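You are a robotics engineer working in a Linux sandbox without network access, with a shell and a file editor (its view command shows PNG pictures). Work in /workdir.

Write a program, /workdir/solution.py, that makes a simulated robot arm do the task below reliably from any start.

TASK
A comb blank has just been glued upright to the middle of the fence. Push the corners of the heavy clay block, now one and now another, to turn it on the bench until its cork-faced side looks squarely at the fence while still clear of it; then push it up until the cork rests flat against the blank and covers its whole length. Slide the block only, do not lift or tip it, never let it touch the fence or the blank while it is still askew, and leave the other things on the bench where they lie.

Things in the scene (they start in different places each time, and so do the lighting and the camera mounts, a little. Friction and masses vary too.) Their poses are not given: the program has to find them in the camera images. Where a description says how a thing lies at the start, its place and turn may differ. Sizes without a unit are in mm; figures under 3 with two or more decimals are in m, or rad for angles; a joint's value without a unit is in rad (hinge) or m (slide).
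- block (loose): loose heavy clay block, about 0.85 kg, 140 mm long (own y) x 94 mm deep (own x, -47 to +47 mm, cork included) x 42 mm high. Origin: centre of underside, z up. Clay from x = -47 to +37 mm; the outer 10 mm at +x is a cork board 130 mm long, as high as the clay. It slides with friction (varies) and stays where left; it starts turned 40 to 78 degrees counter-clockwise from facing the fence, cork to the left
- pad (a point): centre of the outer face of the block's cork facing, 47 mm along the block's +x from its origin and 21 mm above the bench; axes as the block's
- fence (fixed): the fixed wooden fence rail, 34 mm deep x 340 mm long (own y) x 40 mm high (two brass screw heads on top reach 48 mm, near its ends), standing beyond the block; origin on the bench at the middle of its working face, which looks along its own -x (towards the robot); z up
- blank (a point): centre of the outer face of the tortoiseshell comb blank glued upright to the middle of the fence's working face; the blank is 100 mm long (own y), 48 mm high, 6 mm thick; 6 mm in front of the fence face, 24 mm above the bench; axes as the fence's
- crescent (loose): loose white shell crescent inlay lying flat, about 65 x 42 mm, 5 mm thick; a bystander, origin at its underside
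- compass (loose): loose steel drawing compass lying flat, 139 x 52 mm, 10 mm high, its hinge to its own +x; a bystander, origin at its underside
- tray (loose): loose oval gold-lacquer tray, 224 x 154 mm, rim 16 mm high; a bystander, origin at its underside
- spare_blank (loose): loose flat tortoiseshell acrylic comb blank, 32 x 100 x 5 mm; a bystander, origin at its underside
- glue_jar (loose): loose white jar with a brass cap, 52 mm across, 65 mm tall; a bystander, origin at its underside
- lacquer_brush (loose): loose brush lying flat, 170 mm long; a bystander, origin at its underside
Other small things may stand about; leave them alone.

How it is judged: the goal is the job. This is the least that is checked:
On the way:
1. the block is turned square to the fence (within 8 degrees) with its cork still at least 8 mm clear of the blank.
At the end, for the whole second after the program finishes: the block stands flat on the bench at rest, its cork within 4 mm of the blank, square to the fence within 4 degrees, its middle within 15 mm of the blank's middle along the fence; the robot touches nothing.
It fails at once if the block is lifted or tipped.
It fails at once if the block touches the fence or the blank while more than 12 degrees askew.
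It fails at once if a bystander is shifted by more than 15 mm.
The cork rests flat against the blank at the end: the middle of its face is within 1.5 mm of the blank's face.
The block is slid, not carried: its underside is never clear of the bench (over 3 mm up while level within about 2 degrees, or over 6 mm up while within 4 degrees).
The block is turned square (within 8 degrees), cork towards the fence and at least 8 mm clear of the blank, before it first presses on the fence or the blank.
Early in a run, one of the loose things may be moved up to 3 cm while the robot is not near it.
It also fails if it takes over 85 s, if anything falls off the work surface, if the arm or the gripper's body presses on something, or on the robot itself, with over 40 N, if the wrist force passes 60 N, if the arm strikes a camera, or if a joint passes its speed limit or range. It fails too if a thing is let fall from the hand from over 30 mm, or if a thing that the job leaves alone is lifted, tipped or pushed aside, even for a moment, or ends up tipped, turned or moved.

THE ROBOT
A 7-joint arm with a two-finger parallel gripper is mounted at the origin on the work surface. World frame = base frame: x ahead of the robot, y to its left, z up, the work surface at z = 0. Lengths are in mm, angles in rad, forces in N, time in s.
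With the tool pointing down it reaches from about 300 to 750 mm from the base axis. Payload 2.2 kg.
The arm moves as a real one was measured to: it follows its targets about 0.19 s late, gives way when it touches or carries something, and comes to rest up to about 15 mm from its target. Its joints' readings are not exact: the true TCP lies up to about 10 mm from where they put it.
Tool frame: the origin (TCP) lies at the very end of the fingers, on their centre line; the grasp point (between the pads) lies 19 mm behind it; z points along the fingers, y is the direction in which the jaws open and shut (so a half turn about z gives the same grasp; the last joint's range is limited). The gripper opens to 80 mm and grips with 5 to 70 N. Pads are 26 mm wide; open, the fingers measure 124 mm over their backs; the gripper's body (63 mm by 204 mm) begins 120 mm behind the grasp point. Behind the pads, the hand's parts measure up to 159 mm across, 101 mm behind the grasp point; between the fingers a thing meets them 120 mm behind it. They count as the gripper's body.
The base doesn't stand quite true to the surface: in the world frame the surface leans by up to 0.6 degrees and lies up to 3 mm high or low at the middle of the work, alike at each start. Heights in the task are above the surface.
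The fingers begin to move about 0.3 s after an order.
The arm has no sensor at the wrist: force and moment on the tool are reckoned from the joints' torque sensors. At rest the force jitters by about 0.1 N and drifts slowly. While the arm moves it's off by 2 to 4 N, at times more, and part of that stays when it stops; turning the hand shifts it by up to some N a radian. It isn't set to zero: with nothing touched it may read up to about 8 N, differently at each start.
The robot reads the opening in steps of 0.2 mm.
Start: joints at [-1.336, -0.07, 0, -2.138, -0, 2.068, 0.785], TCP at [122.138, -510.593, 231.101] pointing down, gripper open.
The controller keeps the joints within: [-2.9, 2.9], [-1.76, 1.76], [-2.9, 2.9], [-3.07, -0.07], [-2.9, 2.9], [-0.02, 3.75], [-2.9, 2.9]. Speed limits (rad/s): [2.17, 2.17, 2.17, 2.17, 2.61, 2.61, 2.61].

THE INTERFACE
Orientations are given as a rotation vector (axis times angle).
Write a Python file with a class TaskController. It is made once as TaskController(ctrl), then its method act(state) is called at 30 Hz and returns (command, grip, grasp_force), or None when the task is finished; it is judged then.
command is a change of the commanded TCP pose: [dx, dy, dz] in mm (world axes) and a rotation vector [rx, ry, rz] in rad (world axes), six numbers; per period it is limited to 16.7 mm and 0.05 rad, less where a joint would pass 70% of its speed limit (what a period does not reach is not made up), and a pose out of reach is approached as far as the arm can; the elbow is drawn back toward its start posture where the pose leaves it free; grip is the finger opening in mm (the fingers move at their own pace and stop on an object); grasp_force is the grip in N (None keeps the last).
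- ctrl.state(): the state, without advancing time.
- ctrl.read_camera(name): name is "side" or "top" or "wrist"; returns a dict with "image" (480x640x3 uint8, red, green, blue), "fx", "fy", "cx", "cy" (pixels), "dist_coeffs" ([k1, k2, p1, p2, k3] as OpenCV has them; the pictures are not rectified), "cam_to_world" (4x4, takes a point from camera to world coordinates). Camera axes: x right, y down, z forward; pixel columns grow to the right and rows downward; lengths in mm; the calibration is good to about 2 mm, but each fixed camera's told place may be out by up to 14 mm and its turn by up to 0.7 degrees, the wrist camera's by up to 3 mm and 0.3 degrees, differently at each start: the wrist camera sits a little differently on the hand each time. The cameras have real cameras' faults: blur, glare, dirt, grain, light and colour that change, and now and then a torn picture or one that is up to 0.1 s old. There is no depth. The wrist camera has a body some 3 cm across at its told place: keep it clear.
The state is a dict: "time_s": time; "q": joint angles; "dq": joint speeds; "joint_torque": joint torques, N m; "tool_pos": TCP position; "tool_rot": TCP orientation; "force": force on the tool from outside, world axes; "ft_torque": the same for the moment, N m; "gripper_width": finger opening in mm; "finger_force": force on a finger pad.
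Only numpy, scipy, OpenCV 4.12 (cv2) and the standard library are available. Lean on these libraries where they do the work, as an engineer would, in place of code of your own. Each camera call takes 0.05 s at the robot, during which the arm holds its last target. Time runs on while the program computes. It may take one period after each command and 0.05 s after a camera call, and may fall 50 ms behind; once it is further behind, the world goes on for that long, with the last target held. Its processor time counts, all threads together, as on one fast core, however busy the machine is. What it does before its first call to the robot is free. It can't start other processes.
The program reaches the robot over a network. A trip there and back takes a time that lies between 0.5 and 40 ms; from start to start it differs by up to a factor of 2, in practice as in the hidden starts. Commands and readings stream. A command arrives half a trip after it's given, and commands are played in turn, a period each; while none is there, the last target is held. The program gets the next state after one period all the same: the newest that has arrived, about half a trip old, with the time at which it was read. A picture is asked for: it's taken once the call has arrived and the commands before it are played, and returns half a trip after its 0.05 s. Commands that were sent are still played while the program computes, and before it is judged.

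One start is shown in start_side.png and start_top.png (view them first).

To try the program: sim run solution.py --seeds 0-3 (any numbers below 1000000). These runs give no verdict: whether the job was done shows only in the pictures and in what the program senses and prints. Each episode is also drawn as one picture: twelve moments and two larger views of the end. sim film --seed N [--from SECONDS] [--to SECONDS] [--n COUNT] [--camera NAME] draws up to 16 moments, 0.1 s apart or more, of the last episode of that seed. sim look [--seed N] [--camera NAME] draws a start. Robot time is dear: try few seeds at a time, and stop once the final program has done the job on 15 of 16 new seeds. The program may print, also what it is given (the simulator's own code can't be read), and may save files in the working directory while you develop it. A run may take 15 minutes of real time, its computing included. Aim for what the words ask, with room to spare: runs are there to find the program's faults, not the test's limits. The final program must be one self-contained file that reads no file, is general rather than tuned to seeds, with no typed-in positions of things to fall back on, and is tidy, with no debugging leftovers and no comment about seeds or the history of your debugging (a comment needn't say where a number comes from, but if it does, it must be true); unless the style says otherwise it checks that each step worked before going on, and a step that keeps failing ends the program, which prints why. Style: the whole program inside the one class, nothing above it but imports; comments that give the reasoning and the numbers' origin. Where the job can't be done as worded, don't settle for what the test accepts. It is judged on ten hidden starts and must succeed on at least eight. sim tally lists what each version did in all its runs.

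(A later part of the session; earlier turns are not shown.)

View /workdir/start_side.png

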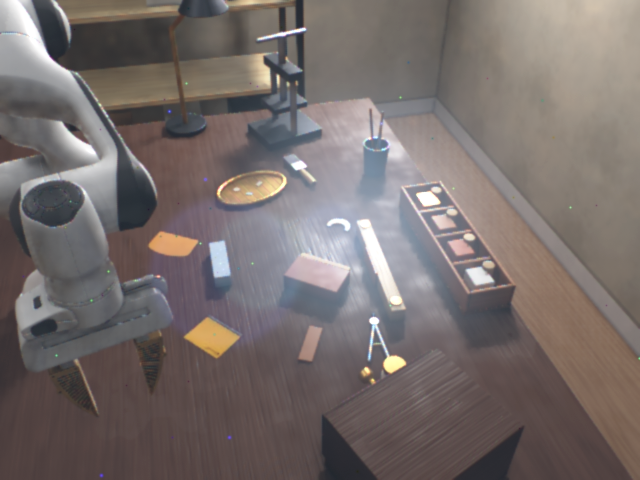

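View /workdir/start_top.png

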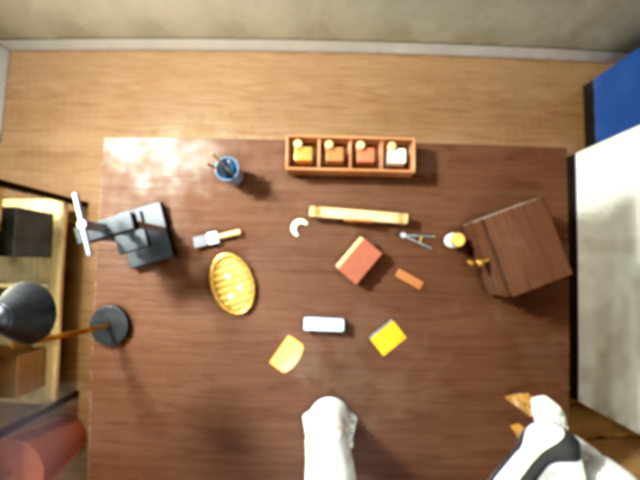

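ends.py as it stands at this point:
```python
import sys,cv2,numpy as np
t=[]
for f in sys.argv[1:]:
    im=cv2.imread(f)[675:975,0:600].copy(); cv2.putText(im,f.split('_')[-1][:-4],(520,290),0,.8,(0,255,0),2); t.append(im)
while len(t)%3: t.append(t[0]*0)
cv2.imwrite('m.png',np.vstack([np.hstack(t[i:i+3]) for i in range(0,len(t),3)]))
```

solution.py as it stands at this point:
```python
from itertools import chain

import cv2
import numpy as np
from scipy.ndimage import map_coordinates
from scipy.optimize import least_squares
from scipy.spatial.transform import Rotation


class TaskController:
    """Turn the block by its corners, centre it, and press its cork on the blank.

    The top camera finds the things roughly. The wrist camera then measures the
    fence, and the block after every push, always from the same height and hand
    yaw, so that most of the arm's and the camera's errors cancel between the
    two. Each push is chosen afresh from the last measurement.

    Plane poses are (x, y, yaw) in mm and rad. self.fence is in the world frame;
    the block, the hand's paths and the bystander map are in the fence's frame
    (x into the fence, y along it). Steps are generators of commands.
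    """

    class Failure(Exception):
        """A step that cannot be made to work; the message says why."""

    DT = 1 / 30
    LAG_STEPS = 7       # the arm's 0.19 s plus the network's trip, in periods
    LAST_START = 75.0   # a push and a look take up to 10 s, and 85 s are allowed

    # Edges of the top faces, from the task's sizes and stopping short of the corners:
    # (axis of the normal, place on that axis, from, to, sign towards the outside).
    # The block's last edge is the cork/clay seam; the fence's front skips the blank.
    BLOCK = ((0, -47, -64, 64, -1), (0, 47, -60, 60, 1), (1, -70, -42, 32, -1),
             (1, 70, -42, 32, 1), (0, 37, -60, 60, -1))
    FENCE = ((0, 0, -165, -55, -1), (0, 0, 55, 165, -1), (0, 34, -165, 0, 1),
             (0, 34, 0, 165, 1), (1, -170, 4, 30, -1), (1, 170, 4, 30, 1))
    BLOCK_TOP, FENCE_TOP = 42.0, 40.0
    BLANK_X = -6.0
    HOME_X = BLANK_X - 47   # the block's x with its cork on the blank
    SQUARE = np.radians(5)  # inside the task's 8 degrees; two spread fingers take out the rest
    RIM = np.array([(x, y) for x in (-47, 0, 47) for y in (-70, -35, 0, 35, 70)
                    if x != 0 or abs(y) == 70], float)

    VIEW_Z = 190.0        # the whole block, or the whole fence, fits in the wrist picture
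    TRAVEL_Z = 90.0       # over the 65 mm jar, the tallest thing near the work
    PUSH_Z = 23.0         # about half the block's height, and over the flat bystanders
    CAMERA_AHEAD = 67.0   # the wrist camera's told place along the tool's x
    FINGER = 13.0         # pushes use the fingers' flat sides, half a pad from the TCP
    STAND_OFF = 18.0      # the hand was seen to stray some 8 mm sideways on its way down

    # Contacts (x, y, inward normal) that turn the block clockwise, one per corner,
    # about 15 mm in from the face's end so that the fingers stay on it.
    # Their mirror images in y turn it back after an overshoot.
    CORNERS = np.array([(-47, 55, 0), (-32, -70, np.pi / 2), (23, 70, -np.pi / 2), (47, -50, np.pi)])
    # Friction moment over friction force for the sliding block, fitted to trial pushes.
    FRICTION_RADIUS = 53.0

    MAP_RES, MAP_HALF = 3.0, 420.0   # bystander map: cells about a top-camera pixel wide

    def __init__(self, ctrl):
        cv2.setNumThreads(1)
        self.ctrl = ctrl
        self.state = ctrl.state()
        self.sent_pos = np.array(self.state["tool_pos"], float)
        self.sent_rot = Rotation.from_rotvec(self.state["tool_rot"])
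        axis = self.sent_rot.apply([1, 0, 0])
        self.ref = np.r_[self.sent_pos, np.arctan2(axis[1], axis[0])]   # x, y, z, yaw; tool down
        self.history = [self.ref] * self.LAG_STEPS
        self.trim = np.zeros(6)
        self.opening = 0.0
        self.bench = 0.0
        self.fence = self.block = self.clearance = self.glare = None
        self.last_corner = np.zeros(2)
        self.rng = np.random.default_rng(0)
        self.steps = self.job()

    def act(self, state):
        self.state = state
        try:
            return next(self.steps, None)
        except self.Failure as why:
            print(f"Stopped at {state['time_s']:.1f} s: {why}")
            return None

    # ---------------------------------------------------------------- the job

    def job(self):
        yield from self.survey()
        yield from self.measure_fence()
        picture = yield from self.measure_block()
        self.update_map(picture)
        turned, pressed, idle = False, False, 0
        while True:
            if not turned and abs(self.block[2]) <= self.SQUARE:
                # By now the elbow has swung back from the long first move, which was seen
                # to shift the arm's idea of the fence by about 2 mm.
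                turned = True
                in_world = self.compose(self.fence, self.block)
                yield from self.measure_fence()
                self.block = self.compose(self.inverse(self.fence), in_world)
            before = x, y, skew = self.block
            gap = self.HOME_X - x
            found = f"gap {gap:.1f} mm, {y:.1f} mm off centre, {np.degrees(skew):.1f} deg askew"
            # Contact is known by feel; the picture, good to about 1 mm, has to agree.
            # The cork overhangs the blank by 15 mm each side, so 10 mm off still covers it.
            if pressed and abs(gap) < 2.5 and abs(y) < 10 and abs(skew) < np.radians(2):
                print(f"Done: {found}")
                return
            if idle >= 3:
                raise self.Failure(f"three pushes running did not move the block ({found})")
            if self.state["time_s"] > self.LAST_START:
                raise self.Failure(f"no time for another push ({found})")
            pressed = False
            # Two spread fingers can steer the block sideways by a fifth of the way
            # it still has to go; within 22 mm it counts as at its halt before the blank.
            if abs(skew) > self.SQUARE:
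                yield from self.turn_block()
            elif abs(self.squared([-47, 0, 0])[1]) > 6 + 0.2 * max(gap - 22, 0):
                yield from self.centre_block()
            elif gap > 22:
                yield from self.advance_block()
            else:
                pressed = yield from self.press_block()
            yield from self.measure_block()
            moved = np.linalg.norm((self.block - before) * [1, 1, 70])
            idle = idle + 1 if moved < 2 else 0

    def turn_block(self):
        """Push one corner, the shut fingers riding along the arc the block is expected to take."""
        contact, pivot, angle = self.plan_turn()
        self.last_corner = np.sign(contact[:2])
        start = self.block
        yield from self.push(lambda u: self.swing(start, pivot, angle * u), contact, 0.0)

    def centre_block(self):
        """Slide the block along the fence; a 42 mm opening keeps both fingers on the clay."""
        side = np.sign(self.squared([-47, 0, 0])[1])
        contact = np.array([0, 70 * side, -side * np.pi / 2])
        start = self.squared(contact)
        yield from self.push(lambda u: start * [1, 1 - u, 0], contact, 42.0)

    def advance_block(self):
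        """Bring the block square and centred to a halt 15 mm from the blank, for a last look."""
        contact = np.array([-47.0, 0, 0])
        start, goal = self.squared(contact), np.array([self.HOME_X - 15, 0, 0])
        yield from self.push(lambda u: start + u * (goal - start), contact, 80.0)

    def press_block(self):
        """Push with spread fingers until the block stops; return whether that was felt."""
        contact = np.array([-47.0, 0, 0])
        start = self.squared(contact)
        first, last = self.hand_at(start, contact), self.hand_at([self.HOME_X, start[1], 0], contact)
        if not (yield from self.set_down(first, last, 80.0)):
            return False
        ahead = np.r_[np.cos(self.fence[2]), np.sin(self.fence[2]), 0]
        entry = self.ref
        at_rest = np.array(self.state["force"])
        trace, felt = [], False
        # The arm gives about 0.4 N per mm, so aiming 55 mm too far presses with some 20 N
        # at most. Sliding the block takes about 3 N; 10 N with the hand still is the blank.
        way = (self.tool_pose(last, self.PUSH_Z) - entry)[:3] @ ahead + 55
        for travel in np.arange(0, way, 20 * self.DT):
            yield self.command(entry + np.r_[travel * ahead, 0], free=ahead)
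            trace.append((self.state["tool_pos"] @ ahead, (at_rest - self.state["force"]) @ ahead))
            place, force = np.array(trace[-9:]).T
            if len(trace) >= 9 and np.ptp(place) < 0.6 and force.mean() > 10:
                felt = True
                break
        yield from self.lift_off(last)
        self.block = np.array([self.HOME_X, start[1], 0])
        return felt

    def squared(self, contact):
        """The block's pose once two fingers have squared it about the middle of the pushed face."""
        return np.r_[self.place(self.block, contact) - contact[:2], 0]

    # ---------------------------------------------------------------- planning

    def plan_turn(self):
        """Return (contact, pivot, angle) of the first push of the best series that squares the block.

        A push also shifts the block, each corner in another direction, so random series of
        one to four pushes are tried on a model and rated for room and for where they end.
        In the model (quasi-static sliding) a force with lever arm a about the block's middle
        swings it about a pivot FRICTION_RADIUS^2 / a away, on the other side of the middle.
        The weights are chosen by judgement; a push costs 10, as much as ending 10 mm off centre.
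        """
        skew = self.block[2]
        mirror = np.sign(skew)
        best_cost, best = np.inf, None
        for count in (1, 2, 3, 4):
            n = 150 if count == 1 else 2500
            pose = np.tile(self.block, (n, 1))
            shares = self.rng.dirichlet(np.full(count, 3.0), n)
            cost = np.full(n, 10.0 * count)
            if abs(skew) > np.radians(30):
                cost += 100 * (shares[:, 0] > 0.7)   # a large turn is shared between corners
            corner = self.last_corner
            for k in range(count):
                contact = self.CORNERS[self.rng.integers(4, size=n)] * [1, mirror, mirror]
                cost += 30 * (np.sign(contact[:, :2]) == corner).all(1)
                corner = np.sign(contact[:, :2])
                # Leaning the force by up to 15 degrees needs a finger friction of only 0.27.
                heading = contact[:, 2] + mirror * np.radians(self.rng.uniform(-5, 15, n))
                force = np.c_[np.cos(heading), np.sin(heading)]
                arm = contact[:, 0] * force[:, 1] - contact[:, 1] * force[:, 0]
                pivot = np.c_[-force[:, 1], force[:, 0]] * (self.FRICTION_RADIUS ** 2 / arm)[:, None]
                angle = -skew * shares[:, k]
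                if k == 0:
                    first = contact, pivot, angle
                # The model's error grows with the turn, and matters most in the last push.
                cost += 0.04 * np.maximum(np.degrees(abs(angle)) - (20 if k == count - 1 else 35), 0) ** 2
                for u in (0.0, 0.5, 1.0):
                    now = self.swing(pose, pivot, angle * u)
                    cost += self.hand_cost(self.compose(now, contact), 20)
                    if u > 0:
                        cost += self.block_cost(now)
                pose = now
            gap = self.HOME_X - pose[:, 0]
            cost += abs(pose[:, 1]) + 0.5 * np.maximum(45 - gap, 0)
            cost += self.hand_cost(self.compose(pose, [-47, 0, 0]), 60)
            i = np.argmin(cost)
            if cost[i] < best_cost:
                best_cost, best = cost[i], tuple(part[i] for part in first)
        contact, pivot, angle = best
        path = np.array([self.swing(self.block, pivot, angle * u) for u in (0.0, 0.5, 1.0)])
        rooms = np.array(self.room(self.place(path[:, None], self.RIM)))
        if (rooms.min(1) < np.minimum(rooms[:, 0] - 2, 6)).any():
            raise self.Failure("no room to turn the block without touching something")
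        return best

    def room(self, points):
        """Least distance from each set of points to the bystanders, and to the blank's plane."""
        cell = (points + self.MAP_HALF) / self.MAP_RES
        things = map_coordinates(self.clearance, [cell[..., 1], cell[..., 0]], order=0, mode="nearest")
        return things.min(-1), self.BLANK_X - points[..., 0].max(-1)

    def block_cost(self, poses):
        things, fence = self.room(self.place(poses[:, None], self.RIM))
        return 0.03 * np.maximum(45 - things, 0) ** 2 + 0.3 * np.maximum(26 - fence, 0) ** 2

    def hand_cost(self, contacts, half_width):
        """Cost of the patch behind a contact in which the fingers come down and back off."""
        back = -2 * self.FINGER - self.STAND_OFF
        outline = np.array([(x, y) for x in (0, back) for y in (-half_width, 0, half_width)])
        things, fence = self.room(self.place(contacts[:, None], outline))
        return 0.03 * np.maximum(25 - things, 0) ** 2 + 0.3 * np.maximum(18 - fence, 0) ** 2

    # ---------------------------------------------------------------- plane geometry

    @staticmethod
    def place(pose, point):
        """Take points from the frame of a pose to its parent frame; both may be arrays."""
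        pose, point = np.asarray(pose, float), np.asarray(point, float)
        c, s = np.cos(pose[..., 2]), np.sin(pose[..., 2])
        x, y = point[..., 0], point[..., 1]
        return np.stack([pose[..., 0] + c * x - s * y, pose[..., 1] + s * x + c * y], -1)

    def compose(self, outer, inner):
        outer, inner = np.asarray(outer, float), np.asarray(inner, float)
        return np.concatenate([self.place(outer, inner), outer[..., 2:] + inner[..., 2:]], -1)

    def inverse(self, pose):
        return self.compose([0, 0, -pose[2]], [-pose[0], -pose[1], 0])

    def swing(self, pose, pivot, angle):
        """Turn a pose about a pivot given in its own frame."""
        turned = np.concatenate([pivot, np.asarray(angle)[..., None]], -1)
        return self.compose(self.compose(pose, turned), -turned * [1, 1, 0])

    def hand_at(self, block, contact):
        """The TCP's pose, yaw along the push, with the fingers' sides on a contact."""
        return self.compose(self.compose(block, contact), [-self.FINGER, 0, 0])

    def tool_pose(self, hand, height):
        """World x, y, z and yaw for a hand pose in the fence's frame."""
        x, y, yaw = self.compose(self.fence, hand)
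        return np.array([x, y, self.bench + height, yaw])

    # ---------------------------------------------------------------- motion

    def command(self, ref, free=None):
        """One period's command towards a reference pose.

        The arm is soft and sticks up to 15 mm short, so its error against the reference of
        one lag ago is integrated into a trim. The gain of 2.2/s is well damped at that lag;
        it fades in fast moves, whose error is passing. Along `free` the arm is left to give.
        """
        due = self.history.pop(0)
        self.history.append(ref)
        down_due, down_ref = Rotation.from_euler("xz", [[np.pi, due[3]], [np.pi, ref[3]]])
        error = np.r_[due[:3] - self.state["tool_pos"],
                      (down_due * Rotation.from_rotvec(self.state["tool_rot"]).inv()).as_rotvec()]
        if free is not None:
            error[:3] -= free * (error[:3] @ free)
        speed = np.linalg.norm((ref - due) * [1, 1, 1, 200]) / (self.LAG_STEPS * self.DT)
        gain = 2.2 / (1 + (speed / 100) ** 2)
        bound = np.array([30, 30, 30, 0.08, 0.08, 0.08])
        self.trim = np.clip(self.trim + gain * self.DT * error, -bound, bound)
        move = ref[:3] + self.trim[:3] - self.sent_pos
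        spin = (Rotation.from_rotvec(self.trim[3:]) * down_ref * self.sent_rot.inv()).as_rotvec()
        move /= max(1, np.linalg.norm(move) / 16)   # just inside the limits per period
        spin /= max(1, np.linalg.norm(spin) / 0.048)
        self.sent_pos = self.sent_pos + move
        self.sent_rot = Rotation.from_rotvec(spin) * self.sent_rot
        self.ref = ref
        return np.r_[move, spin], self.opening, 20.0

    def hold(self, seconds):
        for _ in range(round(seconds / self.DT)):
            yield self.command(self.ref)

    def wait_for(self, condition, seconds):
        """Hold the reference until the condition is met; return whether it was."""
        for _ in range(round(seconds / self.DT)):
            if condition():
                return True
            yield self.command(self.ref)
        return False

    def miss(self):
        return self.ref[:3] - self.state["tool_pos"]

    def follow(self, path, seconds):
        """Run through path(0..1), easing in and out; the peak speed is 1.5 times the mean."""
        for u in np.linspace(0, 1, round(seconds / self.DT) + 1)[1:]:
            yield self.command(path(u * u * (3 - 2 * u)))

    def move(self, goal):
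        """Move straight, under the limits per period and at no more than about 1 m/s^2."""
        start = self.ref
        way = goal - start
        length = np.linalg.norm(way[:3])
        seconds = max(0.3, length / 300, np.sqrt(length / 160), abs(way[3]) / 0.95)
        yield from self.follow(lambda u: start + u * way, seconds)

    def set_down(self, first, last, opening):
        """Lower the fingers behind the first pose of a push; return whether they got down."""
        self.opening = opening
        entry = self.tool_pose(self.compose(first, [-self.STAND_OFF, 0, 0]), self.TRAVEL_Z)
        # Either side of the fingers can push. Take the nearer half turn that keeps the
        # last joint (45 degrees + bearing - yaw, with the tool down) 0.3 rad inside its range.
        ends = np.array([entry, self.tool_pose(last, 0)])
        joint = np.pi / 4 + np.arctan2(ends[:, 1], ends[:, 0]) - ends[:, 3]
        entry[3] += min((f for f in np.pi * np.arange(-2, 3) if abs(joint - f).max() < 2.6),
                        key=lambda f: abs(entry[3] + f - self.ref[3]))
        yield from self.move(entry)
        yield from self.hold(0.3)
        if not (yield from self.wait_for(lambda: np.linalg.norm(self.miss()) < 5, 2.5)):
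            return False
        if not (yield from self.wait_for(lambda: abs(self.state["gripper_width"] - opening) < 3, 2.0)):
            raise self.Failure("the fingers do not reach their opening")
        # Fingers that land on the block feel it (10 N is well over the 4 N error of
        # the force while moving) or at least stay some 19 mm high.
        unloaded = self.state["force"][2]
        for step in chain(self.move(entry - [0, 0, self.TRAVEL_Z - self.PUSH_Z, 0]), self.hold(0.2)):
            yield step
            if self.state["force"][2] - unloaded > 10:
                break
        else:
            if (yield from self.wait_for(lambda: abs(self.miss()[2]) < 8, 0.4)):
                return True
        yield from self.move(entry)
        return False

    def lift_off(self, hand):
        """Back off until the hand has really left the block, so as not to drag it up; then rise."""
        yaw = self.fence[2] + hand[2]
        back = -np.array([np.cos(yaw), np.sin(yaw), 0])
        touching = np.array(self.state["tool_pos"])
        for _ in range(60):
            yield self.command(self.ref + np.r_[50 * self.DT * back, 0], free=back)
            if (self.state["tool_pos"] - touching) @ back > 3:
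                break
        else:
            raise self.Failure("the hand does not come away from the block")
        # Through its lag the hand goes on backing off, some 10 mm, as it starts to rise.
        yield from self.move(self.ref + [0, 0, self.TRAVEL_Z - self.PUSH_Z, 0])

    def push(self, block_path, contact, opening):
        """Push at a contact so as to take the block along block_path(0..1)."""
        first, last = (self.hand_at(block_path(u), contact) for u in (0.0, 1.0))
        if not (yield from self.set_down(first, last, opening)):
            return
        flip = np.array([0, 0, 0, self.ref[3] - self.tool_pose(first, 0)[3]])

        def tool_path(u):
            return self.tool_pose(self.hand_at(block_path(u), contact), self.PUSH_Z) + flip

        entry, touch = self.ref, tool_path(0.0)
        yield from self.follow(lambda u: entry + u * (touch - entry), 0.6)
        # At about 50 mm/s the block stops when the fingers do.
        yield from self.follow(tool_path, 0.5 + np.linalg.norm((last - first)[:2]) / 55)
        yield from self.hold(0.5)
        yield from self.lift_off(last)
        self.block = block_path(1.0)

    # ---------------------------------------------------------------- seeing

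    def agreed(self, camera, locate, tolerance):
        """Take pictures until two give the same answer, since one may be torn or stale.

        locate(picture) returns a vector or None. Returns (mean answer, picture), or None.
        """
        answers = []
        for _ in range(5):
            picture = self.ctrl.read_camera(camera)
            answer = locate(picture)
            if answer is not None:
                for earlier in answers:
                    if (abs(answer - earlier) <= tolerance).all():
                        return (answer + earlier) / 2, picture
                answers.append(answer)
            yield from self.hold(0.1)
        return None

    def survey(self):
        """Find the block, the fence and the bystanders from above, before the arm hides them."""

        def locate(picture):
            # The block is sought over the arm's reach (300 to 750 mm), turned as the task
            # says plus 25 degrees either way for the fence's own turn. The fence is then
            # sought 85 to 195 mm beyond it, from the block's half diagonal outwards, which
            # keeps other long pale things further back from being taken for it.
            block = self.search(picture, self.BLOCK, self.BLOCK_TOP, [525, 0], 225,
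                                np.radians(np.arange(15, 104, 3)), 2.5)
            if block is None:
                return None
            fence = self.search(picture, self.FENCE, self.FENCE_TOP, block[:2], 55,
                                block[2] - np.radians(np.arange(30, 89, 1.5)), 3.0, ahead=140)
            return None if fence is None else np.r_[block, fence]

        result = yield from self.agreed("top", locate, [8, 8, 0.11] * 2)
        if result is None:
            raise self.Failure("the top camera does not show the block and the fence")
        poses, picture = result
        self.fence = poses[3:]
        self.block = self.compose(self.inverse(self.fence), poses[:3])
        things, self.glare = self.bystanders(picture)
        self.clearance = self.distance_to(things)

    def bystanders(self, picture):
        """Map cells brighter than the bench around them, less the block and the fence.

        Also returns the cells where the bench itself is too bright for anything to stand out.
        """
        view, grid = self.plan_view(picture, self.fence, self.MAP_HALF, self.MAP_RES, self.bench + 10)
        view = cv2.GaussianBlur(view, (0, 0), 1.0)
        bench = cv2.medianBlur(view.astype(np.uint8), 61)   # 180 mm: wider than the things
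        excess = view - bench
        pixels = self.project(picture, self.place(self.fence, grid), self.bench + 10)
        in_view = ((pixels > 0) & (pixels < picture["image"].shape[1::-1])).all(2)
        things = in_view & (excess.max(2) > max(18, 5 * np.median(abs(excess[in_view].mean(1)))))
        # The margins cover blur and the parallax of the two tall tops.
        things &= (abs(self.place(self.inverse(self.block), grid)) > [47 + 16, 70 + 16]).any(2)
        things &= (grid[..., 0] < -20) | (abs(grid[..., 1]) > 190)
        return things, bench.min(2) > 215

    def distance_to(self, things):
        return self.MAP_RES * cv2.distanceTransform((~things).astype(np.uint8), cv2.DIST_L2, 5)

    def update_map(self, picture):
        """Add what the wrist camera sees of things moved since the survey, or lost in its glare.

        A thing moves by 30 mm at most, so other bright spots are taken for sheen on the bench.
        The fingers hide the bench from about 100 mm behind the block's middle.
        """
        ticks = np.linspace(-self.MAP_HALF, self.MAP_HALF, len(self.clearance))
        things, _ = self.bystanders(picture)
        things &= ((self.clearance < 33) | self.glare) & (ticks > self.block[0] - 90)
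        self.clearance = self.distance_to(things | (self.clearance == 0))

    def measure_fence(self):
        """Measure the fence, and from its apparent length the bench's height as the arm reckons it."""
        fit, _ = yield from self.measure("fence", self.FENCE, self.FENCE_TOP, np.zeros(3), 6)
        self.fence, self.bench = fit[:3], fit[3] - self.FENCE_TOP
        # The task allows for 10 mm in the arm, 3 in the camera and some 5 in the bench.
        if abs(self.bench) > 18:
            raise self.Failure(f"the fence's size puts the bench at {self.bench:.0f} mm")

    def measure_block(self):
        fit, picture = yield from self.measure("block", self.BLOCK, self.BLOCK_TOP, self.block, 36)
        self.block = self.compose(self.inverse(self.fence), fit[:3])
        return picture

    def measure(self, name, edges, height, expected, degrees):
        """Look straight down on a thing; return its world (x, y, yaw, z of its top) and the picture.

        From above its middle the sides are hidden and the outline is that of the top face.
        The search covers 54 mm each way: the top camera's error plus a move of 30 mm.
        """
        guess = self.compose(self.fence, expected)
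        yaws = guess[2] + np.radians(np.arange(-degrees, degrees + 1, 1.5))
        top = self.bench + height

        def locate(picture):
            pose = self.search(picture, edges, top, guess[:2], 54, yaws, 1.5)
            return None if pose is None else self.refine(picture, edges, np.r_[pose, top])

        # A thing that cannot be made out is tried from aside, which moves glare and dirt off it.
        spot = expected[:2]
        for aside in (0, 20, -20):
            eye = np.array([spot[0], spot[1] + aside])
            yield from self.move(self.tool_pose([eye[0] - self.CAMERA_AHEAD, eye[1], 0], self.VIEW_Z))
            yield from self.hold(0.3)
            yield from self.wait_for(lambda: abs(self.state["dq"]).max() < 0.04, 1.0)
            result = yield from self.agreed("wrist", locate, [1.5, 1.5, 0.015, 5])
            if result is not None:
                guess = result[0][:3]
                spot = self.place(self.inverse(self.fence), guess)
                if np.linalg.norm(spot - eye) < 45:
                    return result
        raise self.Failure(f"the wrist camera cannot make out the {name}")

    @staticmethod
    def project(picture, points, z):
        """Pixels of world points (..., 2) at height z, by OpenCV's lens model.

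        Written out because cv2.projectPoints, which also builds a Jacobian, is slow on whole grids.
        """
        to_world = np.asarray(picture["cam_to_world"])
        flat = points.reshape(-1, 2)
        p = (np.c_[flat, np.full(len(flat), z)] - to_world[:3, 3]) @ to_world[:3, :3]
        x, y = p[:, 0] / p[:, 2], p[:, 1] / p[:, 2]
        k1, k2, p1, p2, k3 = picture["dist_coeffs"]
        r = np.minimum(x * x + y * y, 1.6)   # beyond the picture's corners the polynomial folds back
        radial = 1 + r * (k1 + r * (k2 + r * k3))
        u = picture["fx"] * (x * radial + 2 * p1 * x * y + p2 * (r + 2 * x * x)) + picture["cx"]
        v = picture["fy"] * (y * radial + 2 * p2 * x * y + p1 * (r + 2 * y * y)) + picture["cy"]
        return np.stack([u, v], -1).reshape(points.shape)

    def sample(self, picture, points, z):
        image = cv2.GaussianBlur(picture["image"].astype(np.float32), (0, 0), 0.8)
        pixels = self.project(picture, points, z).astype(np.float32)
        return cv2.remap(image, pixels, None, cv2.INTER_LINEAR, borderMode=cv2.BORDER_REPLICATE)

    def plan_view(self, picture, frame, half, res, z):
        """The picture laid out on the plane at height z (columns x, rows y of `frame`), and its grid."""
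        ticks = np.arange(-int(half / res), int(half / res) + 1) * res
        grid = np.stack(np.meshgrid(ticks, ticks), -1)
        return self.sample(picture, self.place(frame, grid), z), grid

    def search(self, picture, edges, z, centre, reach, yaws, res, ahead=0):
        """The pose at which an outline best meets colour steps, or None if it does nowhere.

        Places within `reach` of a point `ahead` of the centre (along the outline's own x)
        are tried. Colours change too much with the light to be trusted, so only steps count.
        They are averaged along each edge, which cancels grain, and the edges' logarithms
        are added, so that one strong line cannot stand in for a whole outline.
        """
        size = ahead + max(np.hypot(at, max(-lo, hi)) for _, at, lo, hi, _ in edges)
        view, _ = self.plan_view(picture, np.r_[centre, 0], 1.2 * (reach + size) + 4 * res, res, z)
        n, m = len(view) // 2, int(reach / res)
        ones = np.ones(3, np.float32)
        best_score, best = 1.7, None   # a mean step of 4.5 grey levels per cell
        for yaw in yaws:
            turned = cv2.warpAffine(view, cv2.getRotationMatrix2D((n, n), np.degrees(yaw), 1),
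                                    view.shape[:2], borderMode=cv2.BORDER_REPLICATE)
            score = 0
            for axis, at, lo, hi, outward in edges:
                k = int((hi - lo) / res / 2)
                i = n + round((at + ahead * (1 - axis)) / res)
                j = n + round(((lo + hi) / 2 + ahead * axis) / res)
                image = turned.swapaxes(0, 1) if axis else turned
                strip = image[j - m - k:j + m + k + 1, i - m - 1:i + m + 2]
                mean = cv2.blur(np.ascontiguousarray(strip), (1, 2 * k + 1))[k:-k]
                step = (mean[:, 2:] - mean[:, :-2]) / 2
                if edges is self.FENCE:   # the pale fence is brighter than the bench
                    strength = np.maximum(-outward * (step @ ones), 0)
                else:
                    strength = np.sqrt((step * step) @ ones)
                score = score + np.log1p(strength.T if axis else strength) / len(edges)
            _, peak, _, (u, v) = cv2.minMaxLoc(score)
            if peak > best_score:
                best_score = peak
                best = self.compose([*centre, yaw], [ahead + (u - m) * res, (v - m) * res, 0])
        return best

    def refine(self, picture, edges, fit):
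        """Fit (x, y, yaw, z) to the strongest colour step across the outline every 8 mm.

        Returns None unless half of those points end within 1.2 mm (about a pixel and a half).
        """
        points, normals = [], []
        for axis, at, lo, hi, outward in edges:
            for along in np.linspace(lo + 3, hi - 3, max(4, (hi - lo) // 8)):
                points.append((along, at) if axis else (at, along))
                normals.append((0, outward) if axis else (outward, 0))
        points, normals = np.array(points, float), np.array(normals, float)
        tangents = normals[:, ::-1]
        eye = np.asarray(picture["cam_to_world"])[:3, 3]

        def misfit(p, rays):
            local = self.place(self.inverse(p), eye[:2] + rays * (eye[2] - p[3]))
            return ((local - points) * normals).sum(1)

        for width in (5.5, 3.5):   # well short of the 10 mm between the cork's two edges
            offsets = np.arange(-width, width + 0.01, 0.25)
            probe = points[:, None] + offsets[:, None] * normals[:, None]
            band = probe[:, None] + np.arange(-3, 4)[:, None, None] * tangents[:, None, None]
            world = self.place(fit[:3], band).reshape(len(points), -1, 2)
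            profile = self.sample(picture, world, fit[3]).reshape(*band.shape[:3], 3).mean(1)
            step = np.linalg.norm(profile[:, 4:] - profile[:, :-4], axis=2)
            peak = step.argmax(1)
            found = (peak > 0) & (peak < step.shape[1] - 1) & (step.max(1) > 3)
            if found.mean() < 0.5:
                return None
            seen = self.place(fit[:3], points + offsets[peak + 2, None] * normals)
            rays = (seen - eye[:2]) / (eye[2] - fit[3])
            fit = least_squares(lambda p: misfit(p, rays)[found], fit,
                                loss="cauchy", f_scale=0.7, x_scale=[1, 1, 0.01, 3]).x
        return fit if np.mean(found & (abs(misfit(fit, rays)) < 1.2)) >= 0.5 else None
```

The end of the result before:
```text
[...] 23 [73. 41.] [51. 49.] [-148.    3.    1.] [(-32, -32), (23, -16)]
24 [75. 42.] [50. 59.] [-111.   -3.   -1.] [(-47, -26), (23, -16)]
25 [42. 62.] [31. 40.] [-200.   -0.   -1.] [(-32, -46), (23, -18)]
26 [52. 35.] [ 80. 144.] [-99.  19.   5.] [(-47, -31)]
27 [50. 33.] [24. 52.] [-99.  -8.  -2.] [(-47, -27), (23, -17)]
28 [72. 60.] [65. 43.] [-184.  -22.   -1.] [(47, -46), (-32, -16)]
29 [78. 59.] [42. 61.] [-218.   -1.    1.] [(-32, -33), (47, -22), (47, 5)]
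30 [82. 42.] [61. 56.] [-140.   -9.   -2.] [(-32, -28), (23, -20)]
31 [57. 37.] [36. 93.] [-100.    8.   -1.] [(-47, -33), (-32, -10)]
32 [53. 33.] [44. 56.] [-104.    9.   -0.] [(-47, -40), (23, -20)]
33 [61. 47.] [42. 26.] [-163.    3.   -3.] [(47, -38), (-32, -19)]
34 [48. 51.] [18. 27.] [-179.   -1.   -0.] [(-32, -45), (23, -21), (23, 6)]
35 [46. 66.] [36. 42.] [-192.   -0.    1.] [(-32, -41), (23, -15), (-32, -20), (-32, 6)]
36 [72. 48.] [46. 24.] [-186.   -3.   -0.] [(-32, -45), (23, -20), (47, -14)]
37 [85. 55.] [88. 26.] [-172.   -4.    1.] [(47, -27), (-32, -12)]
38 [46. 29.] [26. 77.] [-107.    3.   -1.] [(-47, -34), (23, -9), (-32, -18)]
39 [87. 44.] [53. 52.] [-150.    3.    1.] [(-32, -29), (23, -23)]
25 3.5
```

```bash
cd /workdir; sim run solution.py --seeds 100-107 | tee run1.txt; python3 ends.py $(grep -o '/workdir/pics/film[^ ]*' run1.txt)
```

View /workdir/m.png

```text
seed 100: ran (43.8 s, 0.5 s of it while the program computed)
  peaks (forces smoothed over 0.04 s; joint_speed as a share of its limit): {'wrist_N': 12.29, 'joint_speed': 0.57}
  printed:
    Done: gap 0.2 mm, -4.3 mm off centre, -0.1 deg askew
seed 101: ran (43.3 s, 0.45 s of it while the program computed)
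  peaks (forces smoothed over 0.04 s; joint_speed as a share of its limit): {'wrist_N': 10.07, 'joint_speed': 0.63}
  printed:
    Done: gap -0.2 mm, 2.7 mm off centre, 0.0 deg askew
seed 102: ran (42.52 s, 0.46 s of it while the program computed)
  peaks (forces smoothed over 0.04 s; joint_speed as a share of its limit): {'wrist_N': 11.89, 'joint_speed': 0.55}
  printed:
    Done: gap 0.1 mm, -1.4 mm off centre, 0.1 deg askew
seed 103: ran (42.71 s, 0.5 s of it while the program computed)
  peaks (forces smoothed over 0.04 s; joint_speed as a share of its limit): {'wrist_N': 12.29, 'joint_speed': 0.48}
  printed:
    Done: gap 0.4 mm, 4.1 mm off centre, 0.0 deg askew
seed 104: ran (44.68 s, 0.67 s of it while the program computed)
  peaks (forces smoothed over 0.04 s; joint_speed as a share of its limit): {'wrist_N': 11.33, 'joint_speed': 0.5}
  printed:
    Done: gap -0.9 mm, -4.4 mm off centre, 0.3 deg askew
seed 105: ran (43.98 s, 0.59 s of it while the program computed)
  peaks (forces smoothed over 0.04 s; joint_speed as a share of its limit): {'wrist_N': 13.64, 'joint_speed': 0.48}
  printed:
    Done: gap 0.1 mm, 0.2 mm off centre, -0.1 deg askew
seed 106: ran (41.11 s, 0.56 s of it while the program computed)
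  peaks (forces smoothed over 0.04 s; joint_speed as a share of its limit): {'wrist_N': 11.72, 'joint_speed': 0.46}
  printed:
    Done: gap 0.3 mm, 3.5 mm off centre, -0.2 deg askew
seed 107: ran (50.39 s, 0.65 s of it while the program computed)
  peaks (forces smoothed over 0.04 s; joint_speed as a share of its limit): {'wrist_N': 12.09, 'joint_speed': 0.62}
  printed:
    Done: gap 0.1 mm, 2.4 mm off centre, 0.0 deg askew
seed 100 drawn, picture: /workdir/pics/film_17_100.png
seed 101 drawn, picture: /workdir/pics/film_17_101.png
seed 102 drawn, picture: /workdir/pics/film_17_102.png
seed 103 drawn, picture: /workdir/pics/film_17_103.png
seed 104 drawn, picture: /workdir/pics/film_17_104.png
seed 105 drawn, picture: /workdir/pics/film_17_105.png
seed 106 drawn, picture: /workdir/pics/film_17_106.png
seed 107 drawn, picture: /workdir/pics/film_17_107.png
8 run
```

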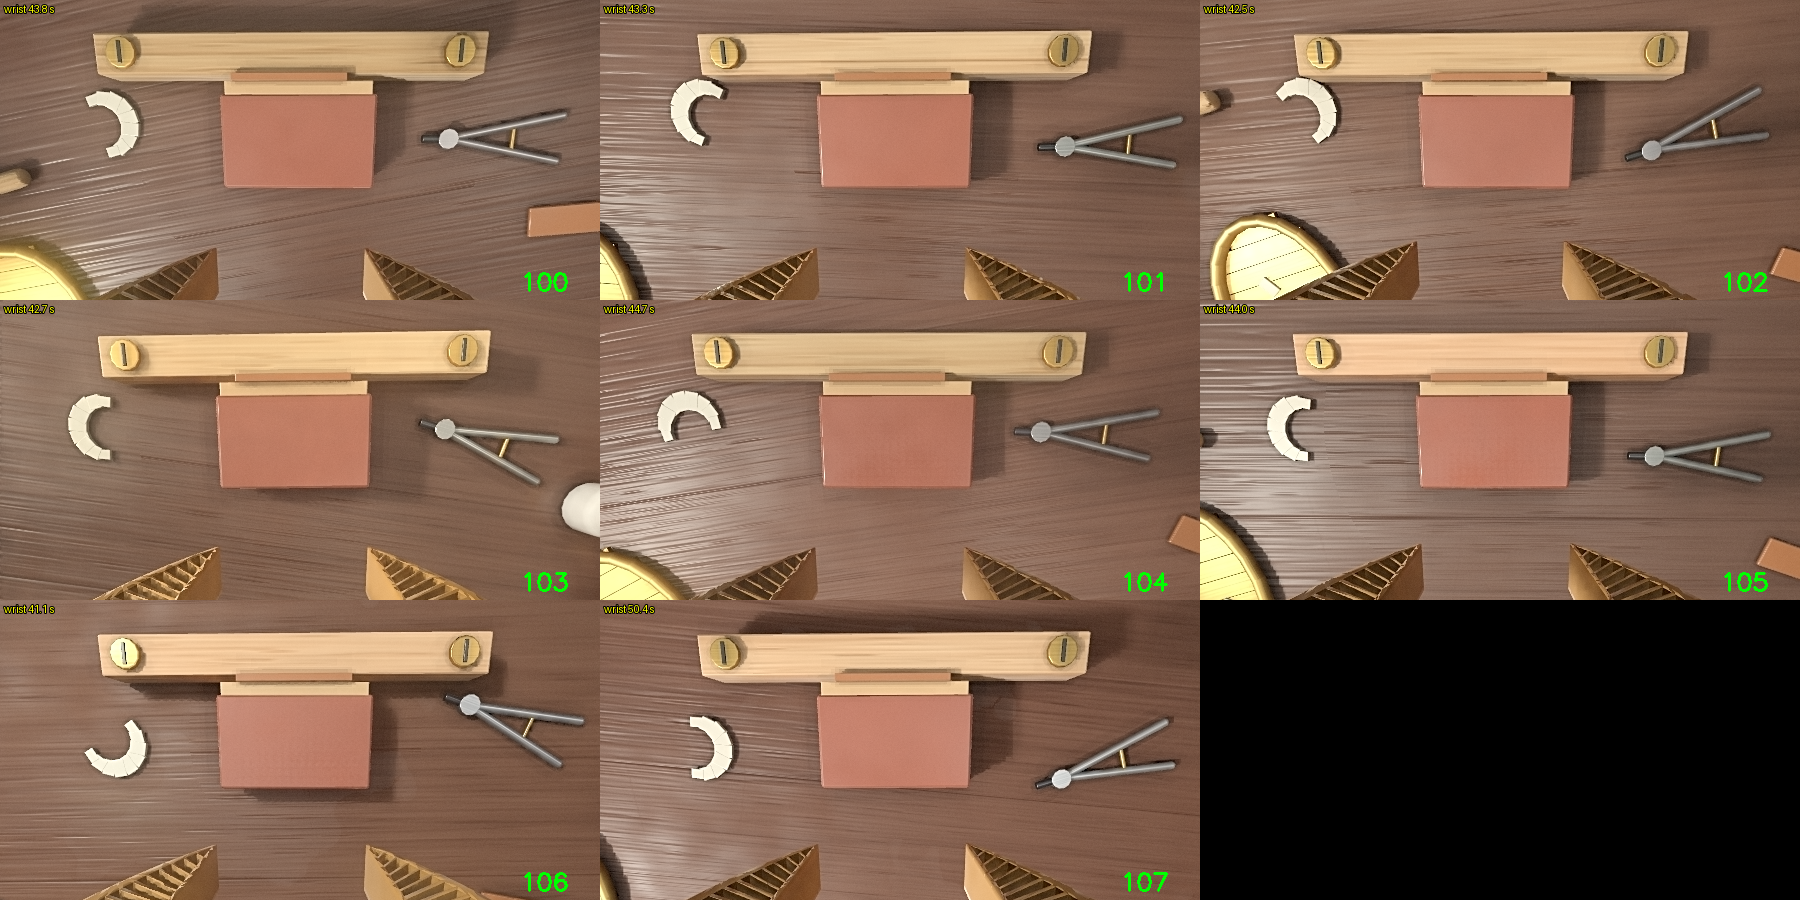

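```bash
cd /workdir; cat > t5.py <<'E'
import sys,pickle,cv2,numpy as np,glob
from solution import TaskController as T
np.set_printoptions(precision=2,suppress=True)
v=T.__new__(T); tiles=[]
for fn in sorted(glob.glob('d/r*'))+sorted(glob.glob('old2/r*'))[:2]:
    D=pickle.load(open(fn,'rb')); f=D['fence']; print(fn)
    t=np.array([l['time_s'] for l in D['log']])
    ps=[p for p in D['pics'] if p['name']=='wrist']
    for p in [p for p in ps if p['fits'] and p['fits'][0][0]]+ps[-4:]:
        q=D['log'][np.searchsorted(t,p['t'])]['q']
        r=v.refine(p['pic'],T.FENCE[2:],np.r_[f,D['bench']+40])
        print('  ',None if r is None else np.r_[v.compose(v.inverse(f),r[:3])*[1,1,57.3],r[3]],round(p['t']),q)
    print(D['ev'][-1][3])
    view,_=v.plan_view(ps[-1]['pic'],f,180,0.25,D['bench']+42); o=view.astype(np.uint8)[...,::-1].transpose(1,0,2)[::-1,::-1].copy()
    for y in (-170,-70,-65,-50,0,50,65,70,170): cv2.line(o,(720-4*y,560),(720-4*y,850),(255,0,0))
    tiles.append(o[560:850])
cv2.imwrite('m.png',np.vstack(tiles))
E
python3 t5.py
```

View /workdir/m.png

```text
d/r000_13500.pk
   [ 0.4   0.55  0.16 33.93] 4 [-0.12  0.28  0.33 -1.82 -0.13  2.08  1.23]
   [ 0.41  0.86  0.2  33.62] 5 [-0.11  0.28  0.32 -1.82 -0.12  2.08  1.23]
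   [ 0.38  0.83  0.18 33.7 ] 5 [-0.1   0.27  0.31 -1.82 -0.11  2.08  1.23]
   [-0.49 -0.04  0.21 33.31] 35 [ 0.14  0.29 -0.   -1.79  0.    2.08  1.09]
   [-0.21 -0.03  0.08 33.25] 35 [ 0.14  0.29 -0.   -1.79  0.    2.08  1.09]
   [-0.02  2.63  0.32 34.1 ] 56 [ 0.17  0.07  0.   -2.1   0.    2.17  1.13]
   [-0.14  2.62  0.34 33.87] 56 [ 0.17  0.07  0.   -2.1   0.    2.17  1.13]
   [-0.17  2.08  0.28 33.74] 63 [ 0.16  0.1   0.   -2.05  0.    2.16  1.12]
   [-0.23  2.08  0.37 33.68] 63 [ 0.16  0.1   0.   -2.05  0.    2.16  1.12]
[-53.1   -3.74   0.  ]
d/r001_13498.pk
   [ 0.22  0.53  0.12 33.19] 4 [-0.39  0.34  0.26 -1.73 -0.12  2.05  0.63]
   [ 0.26  0.51  0.1  33.13] 4 [-0.38  0.34  0.25 -1.73 -0.11  2.05  0.63]
   [-0.21 -0.02  0.14 33.14] 34 [-0.21  0.35  0.03 -1.71 -0.01  2.06  0.53]
   [-0.1   0.04  0.06 33.07] 34 [-0.21  0.35  0.03 -1.71 -0.01  2.05  0.53]
   [-0.17  2.64  0.36 33.18] 57 [-0.21  0.12 -0.   -2.02 -0.    2.15  0.5 ]
   [-0.17  2.66  0.38 32.99] 57 [-0.21  0.12 -0.   -2.02 -0.    2.15  0.5 ]
   [-0.05  1.99  0.33 33.13] 65 [-0.2   0.16 -0.   -1.97 -0.    2.14  0.51]
   [-0.09  2.08  0.32 33.06] 65 [-0.2   0.16 -0.   -1.97 -0.    2.14  0.51]
[-53.11   2.58   0.  ]
old2/r000_7635.pk
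   [-0.14 -0.01  0.09 35.2 ] 4 [-0.37  0.48  0.24 -1.51 -0.13  1.97  0.68]
   [-0.15 -0.03  0.11 34.94] 4 [-0.36  0.48  0.23 -1.51 -0.12  1.97  0.67]
   [-0.94  2.    0.53 34.24] 29 [-0.22  0.2  -0.01 -1.92  0.    2.12  0.55]
   [-0.98  2.03  0.54 34.18] 29 [-0.22  0.2  -0.01 -1.92  0.    2.12  0.55]
   [-0.98  1.61  0.46 34.43] 37 [-0.22  0.24 -0.   -1.86  0.    2.1   0.56]
   [-0.93  1.63  0.49 34.37] 37 [-0.22  0.24 -0.   -1.86  0.    2.1   0.56]
[-54.08   1.91  -0.  ]
old2/r001_7636.pk
   [-0.13  0.01  0.07 33.09] 4 [-0.27  0.15  0.33 -1.98 -0.06  2.12  1.03]
   [-0.12 -0.09  0.07 33.03] 4 [-0.25  0.15  0.31 -1.98 -0.06  2.12  1.03]
   [-0.17  1.65  0.31 33.15] 30 [ 0.07 -0.03 -0.01 -2.21  0.01  2.19  1.01]
   [-0.24  1.59  0.3  33.02] 31 [ 0.07 -0.03 -0.01 -2.21  0.01  2.19  1.01]
   [-0.15  1.04  0.26 33.26] 38 [ 0.06  0.02 -0.   -2.16  0.    2.18  1.01]
   [-0.17  1.08  0.26 33.08] 39 [ 0.06  0.02 -0.   -2.16  0.    2.18  1.01]
[-52.7   -2.12   0.01]
```

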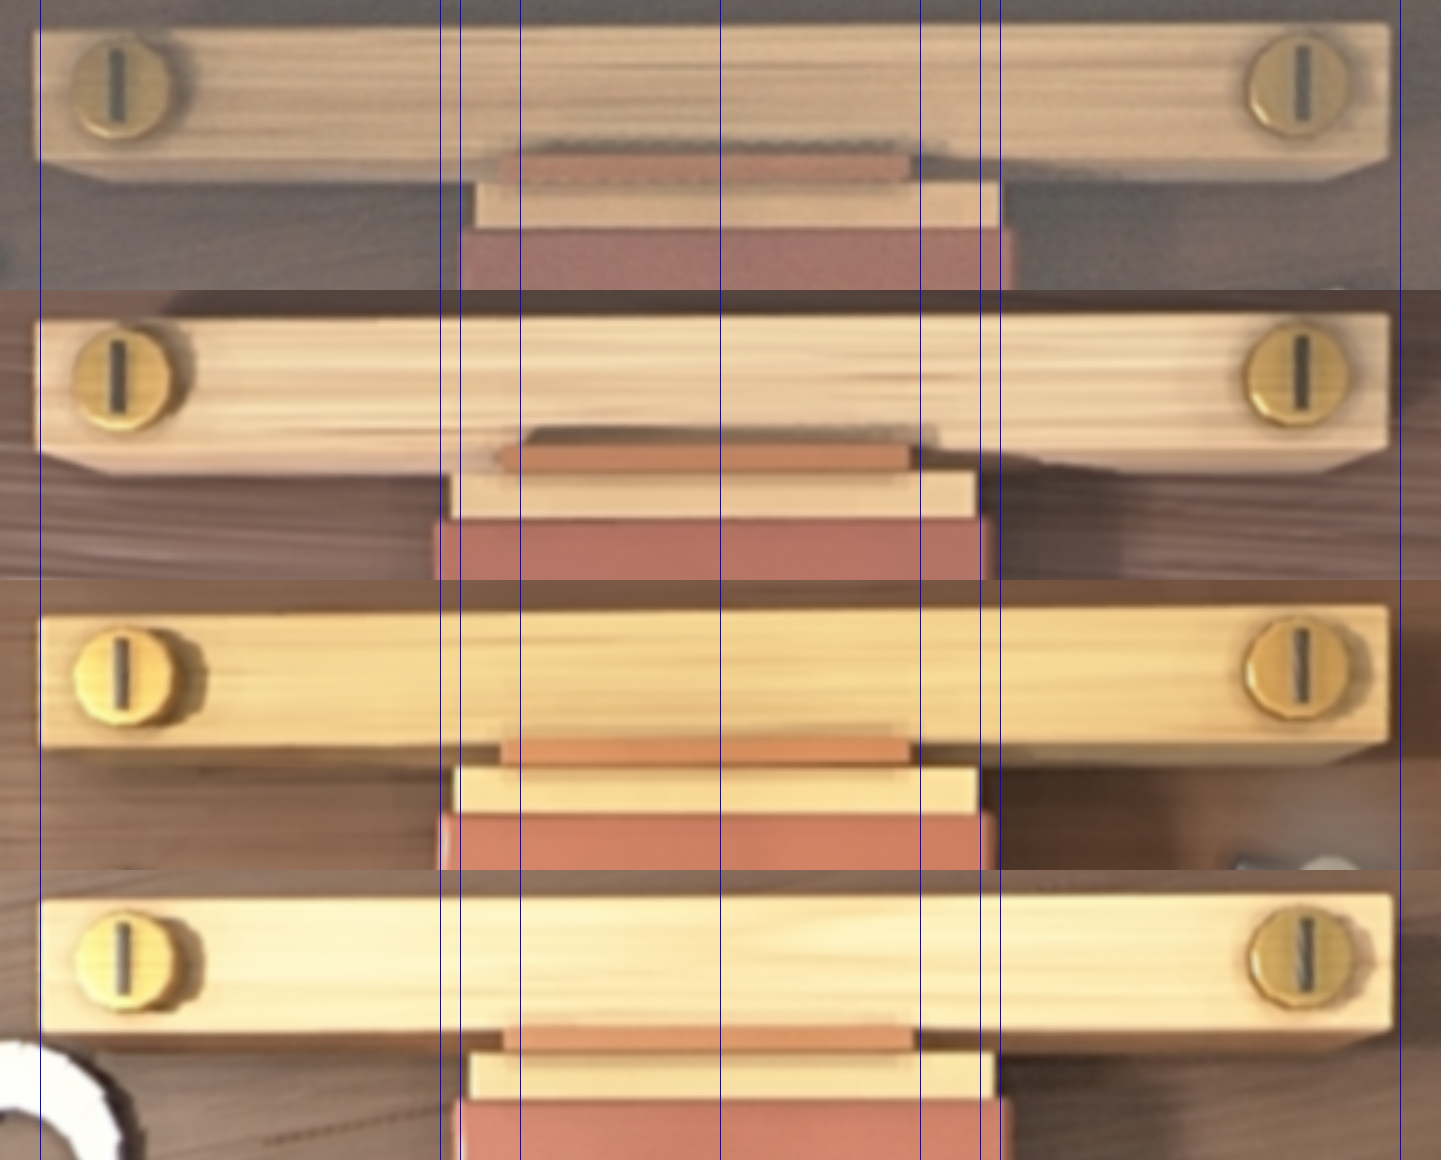

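```bash
cd /workdir; python3 - <<'E'
s=open('solution.py').read()
def rep(a,b):
    global s
    assert s.count(a)==1,a
    s=s.replace(a,b)
i=s.index("        turned, pressed, idle"); j=s.index("            before = x, y, skew")
s=s[:i]+"        pressed, idle = False, 0\n        while True:\n"+s[j:]
rep("""            raise self.Failure(f"the fence's size puts the bench at {self.bench:.0f} mm")
""","""            raise self.Failure(f"the fence's size puts the bench at {self.bench:.0f} mm")
        # The hand's true yaw is not quite its reading, so a thing seems to drift sideways as
        # the camera backs away (measured: 2.6 mm in 80). The fence's middle is therefore taken
        # again from where the block will be measured last. The front edge is left out, as the
        # face below it shows from there. If this fails the first fit is still good enough.
        yield from self.look_from([self.HOME_X - 8, 0])
        result = yield from self.agreed("wrist", lambda picture: self.refine(picture, self.FENCE[2:], fit),
                                        self.SAME_FIT)
        if result is not None:
            drift = self.place(self.inverse(self.fence), result[0])[1]
            self.fence = self.compose(self.fence, [0, np.clip(drift, -5, 5), 0])
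""")
rep("""            yield from self.move(self.tool_pose([eye[0] - self.CAMERA_AHEAD, eye[1], 0], self.VIEW_Z))
            yield from self.hold(0.3)
            yield from self.wait_for(lambda: abs(self.state["dq"]).max() < 0.04, 1.0)
            result = yield from self.agreed("wrist", locate, [1.5, 1.5, 0.015, 5])
""","""            yield from self.look_from(eye)
            result = yield from self.agreed("wrist", locate, self.SAME_FIT)
""")
rep("""    def measure_fence(self):
""","""    def look_from(self, spot):
        \"\"\"Bring the wrist camera to rest over a spot, so that a stale picture does no harm.\"\"\"
        yield from self.move(self.tool_pose([spot[0] - self.CAMERA_AHEAD, spot[1], 0], self.VIEW_Z))
        yield from self.hold(0.3)
        yield from self.wait_for(lambda: abs(self.state["dq"]).max() < 0.04, 1.0)

    def measure_fence(self):
""")
rep("""    MAP_RES, MAP_HALF""","""    SAME_FIT = (1.5, 1.5, 0.015, 5)  # x, y, yaw, z within which two wrist pictures agree
    MAP_RES, MAP_HALF""")
rep("""        The search covers 54 mm each way: the top camera's error plus a move of 30 mm.""","""        The search covers 54 mm each way: the top camera's error, or a move of 30 mm, and more.""")
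open('solution.py','w').write(s)
E
sim run solution.py --seeds 200-207 | tee run2.txt | grep -v drawn; python3 ends.py $(grep -o '/workdir/pics/film[^ ]*' run2.txt)
```

View /workdir/m.png

```text
seed 200: ran (42.69 s, 0.52 s of it while the program computed)
  peaks (forces smoothed over 0.04 s; joint_speed as a share of its limit): {'wrist_N': 8.59, 'joint_speed': 0.5}
  printed:
    Done: gap -0.2 mm, -0.6 mm off centre, -0.1 deg askew
seed 201: ran (41.23 s, 0.52 s of it while the program computed)
  peaks (forces smoothed over 0.04 s; joint_speed as a share of its limit): {'wrist_N': 13.4, 'joint_speed': 0.6}
  printed:
    Done: gap 1.1 mm, -0.6 mm off centre, -0.3 deg askew
seed 202: ran (43.99 s, 0.6 s of it while the program computed)
  peaks (forces smoothed over 0.04 s; joint_speed as a share of its limit): {'wrist_N': 12.58, 'joint_speed': 0.47}
  printed:
    Done: gap 0.1 mm, 3.0 mm off centre, 0.1 deg askew
seed 203: ran (41.22 s, 0.56 s of it while the program computed)
  peaks (forces smoothed over 0.04 s; joint_speed as a share of its limit): {'wrist_N': 11.34, 'joint_speed': 0.6}
  printed:
    Done: gap 1.5 mm, -0.5 mm off centre, 0.1 deg askew
seed 204: ran (40.32 s, 0.42 s of it while the program computed)
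  peaks (forces smoothed over 0.04 s; joint_speed as a share of its limit): {'wrist_N': 10.65, 'joint_speed': 0.52}
  printed:
    Done: gap 0.3 mm, -3.4 mm off centre, 0.1 deg askew
seed 205: ran (41.58 s, 0.46 s of it while the program computed)
  peaks (forces smoothed over 0.04 s; joint_speed as a share of its limit): {'wrist_N': 11.93, 'joint_speed': 0.46}
  printed:
    Done: gap 0.6 mm, -1.4 mm off centre, -0.1 deg askew
seed 206: ran (42.19 s, 0.47 s of it while the program computed)
  peaks (forces smoothed over 0.04 s; joint_speed as a share of its limit): {'wrist_N': 12.15, 'joint_speed': 0.43}
  printed:
    Done: gap 0.2 mm, -0.7 mm off centre, -0.0 deg askew
seed 207: ran (42.63 s, 0.58 s of it while the program computed)
  peaks (forces smoothed over 0.04 s; joint_speed as a share of its limit): {'wrist_N': 14.93, 'joint_speed': 0.61}
  printed:
    Done: gap -1.4 mm, 0.9 mm off centre, -0.5 deg askew
8 run
```

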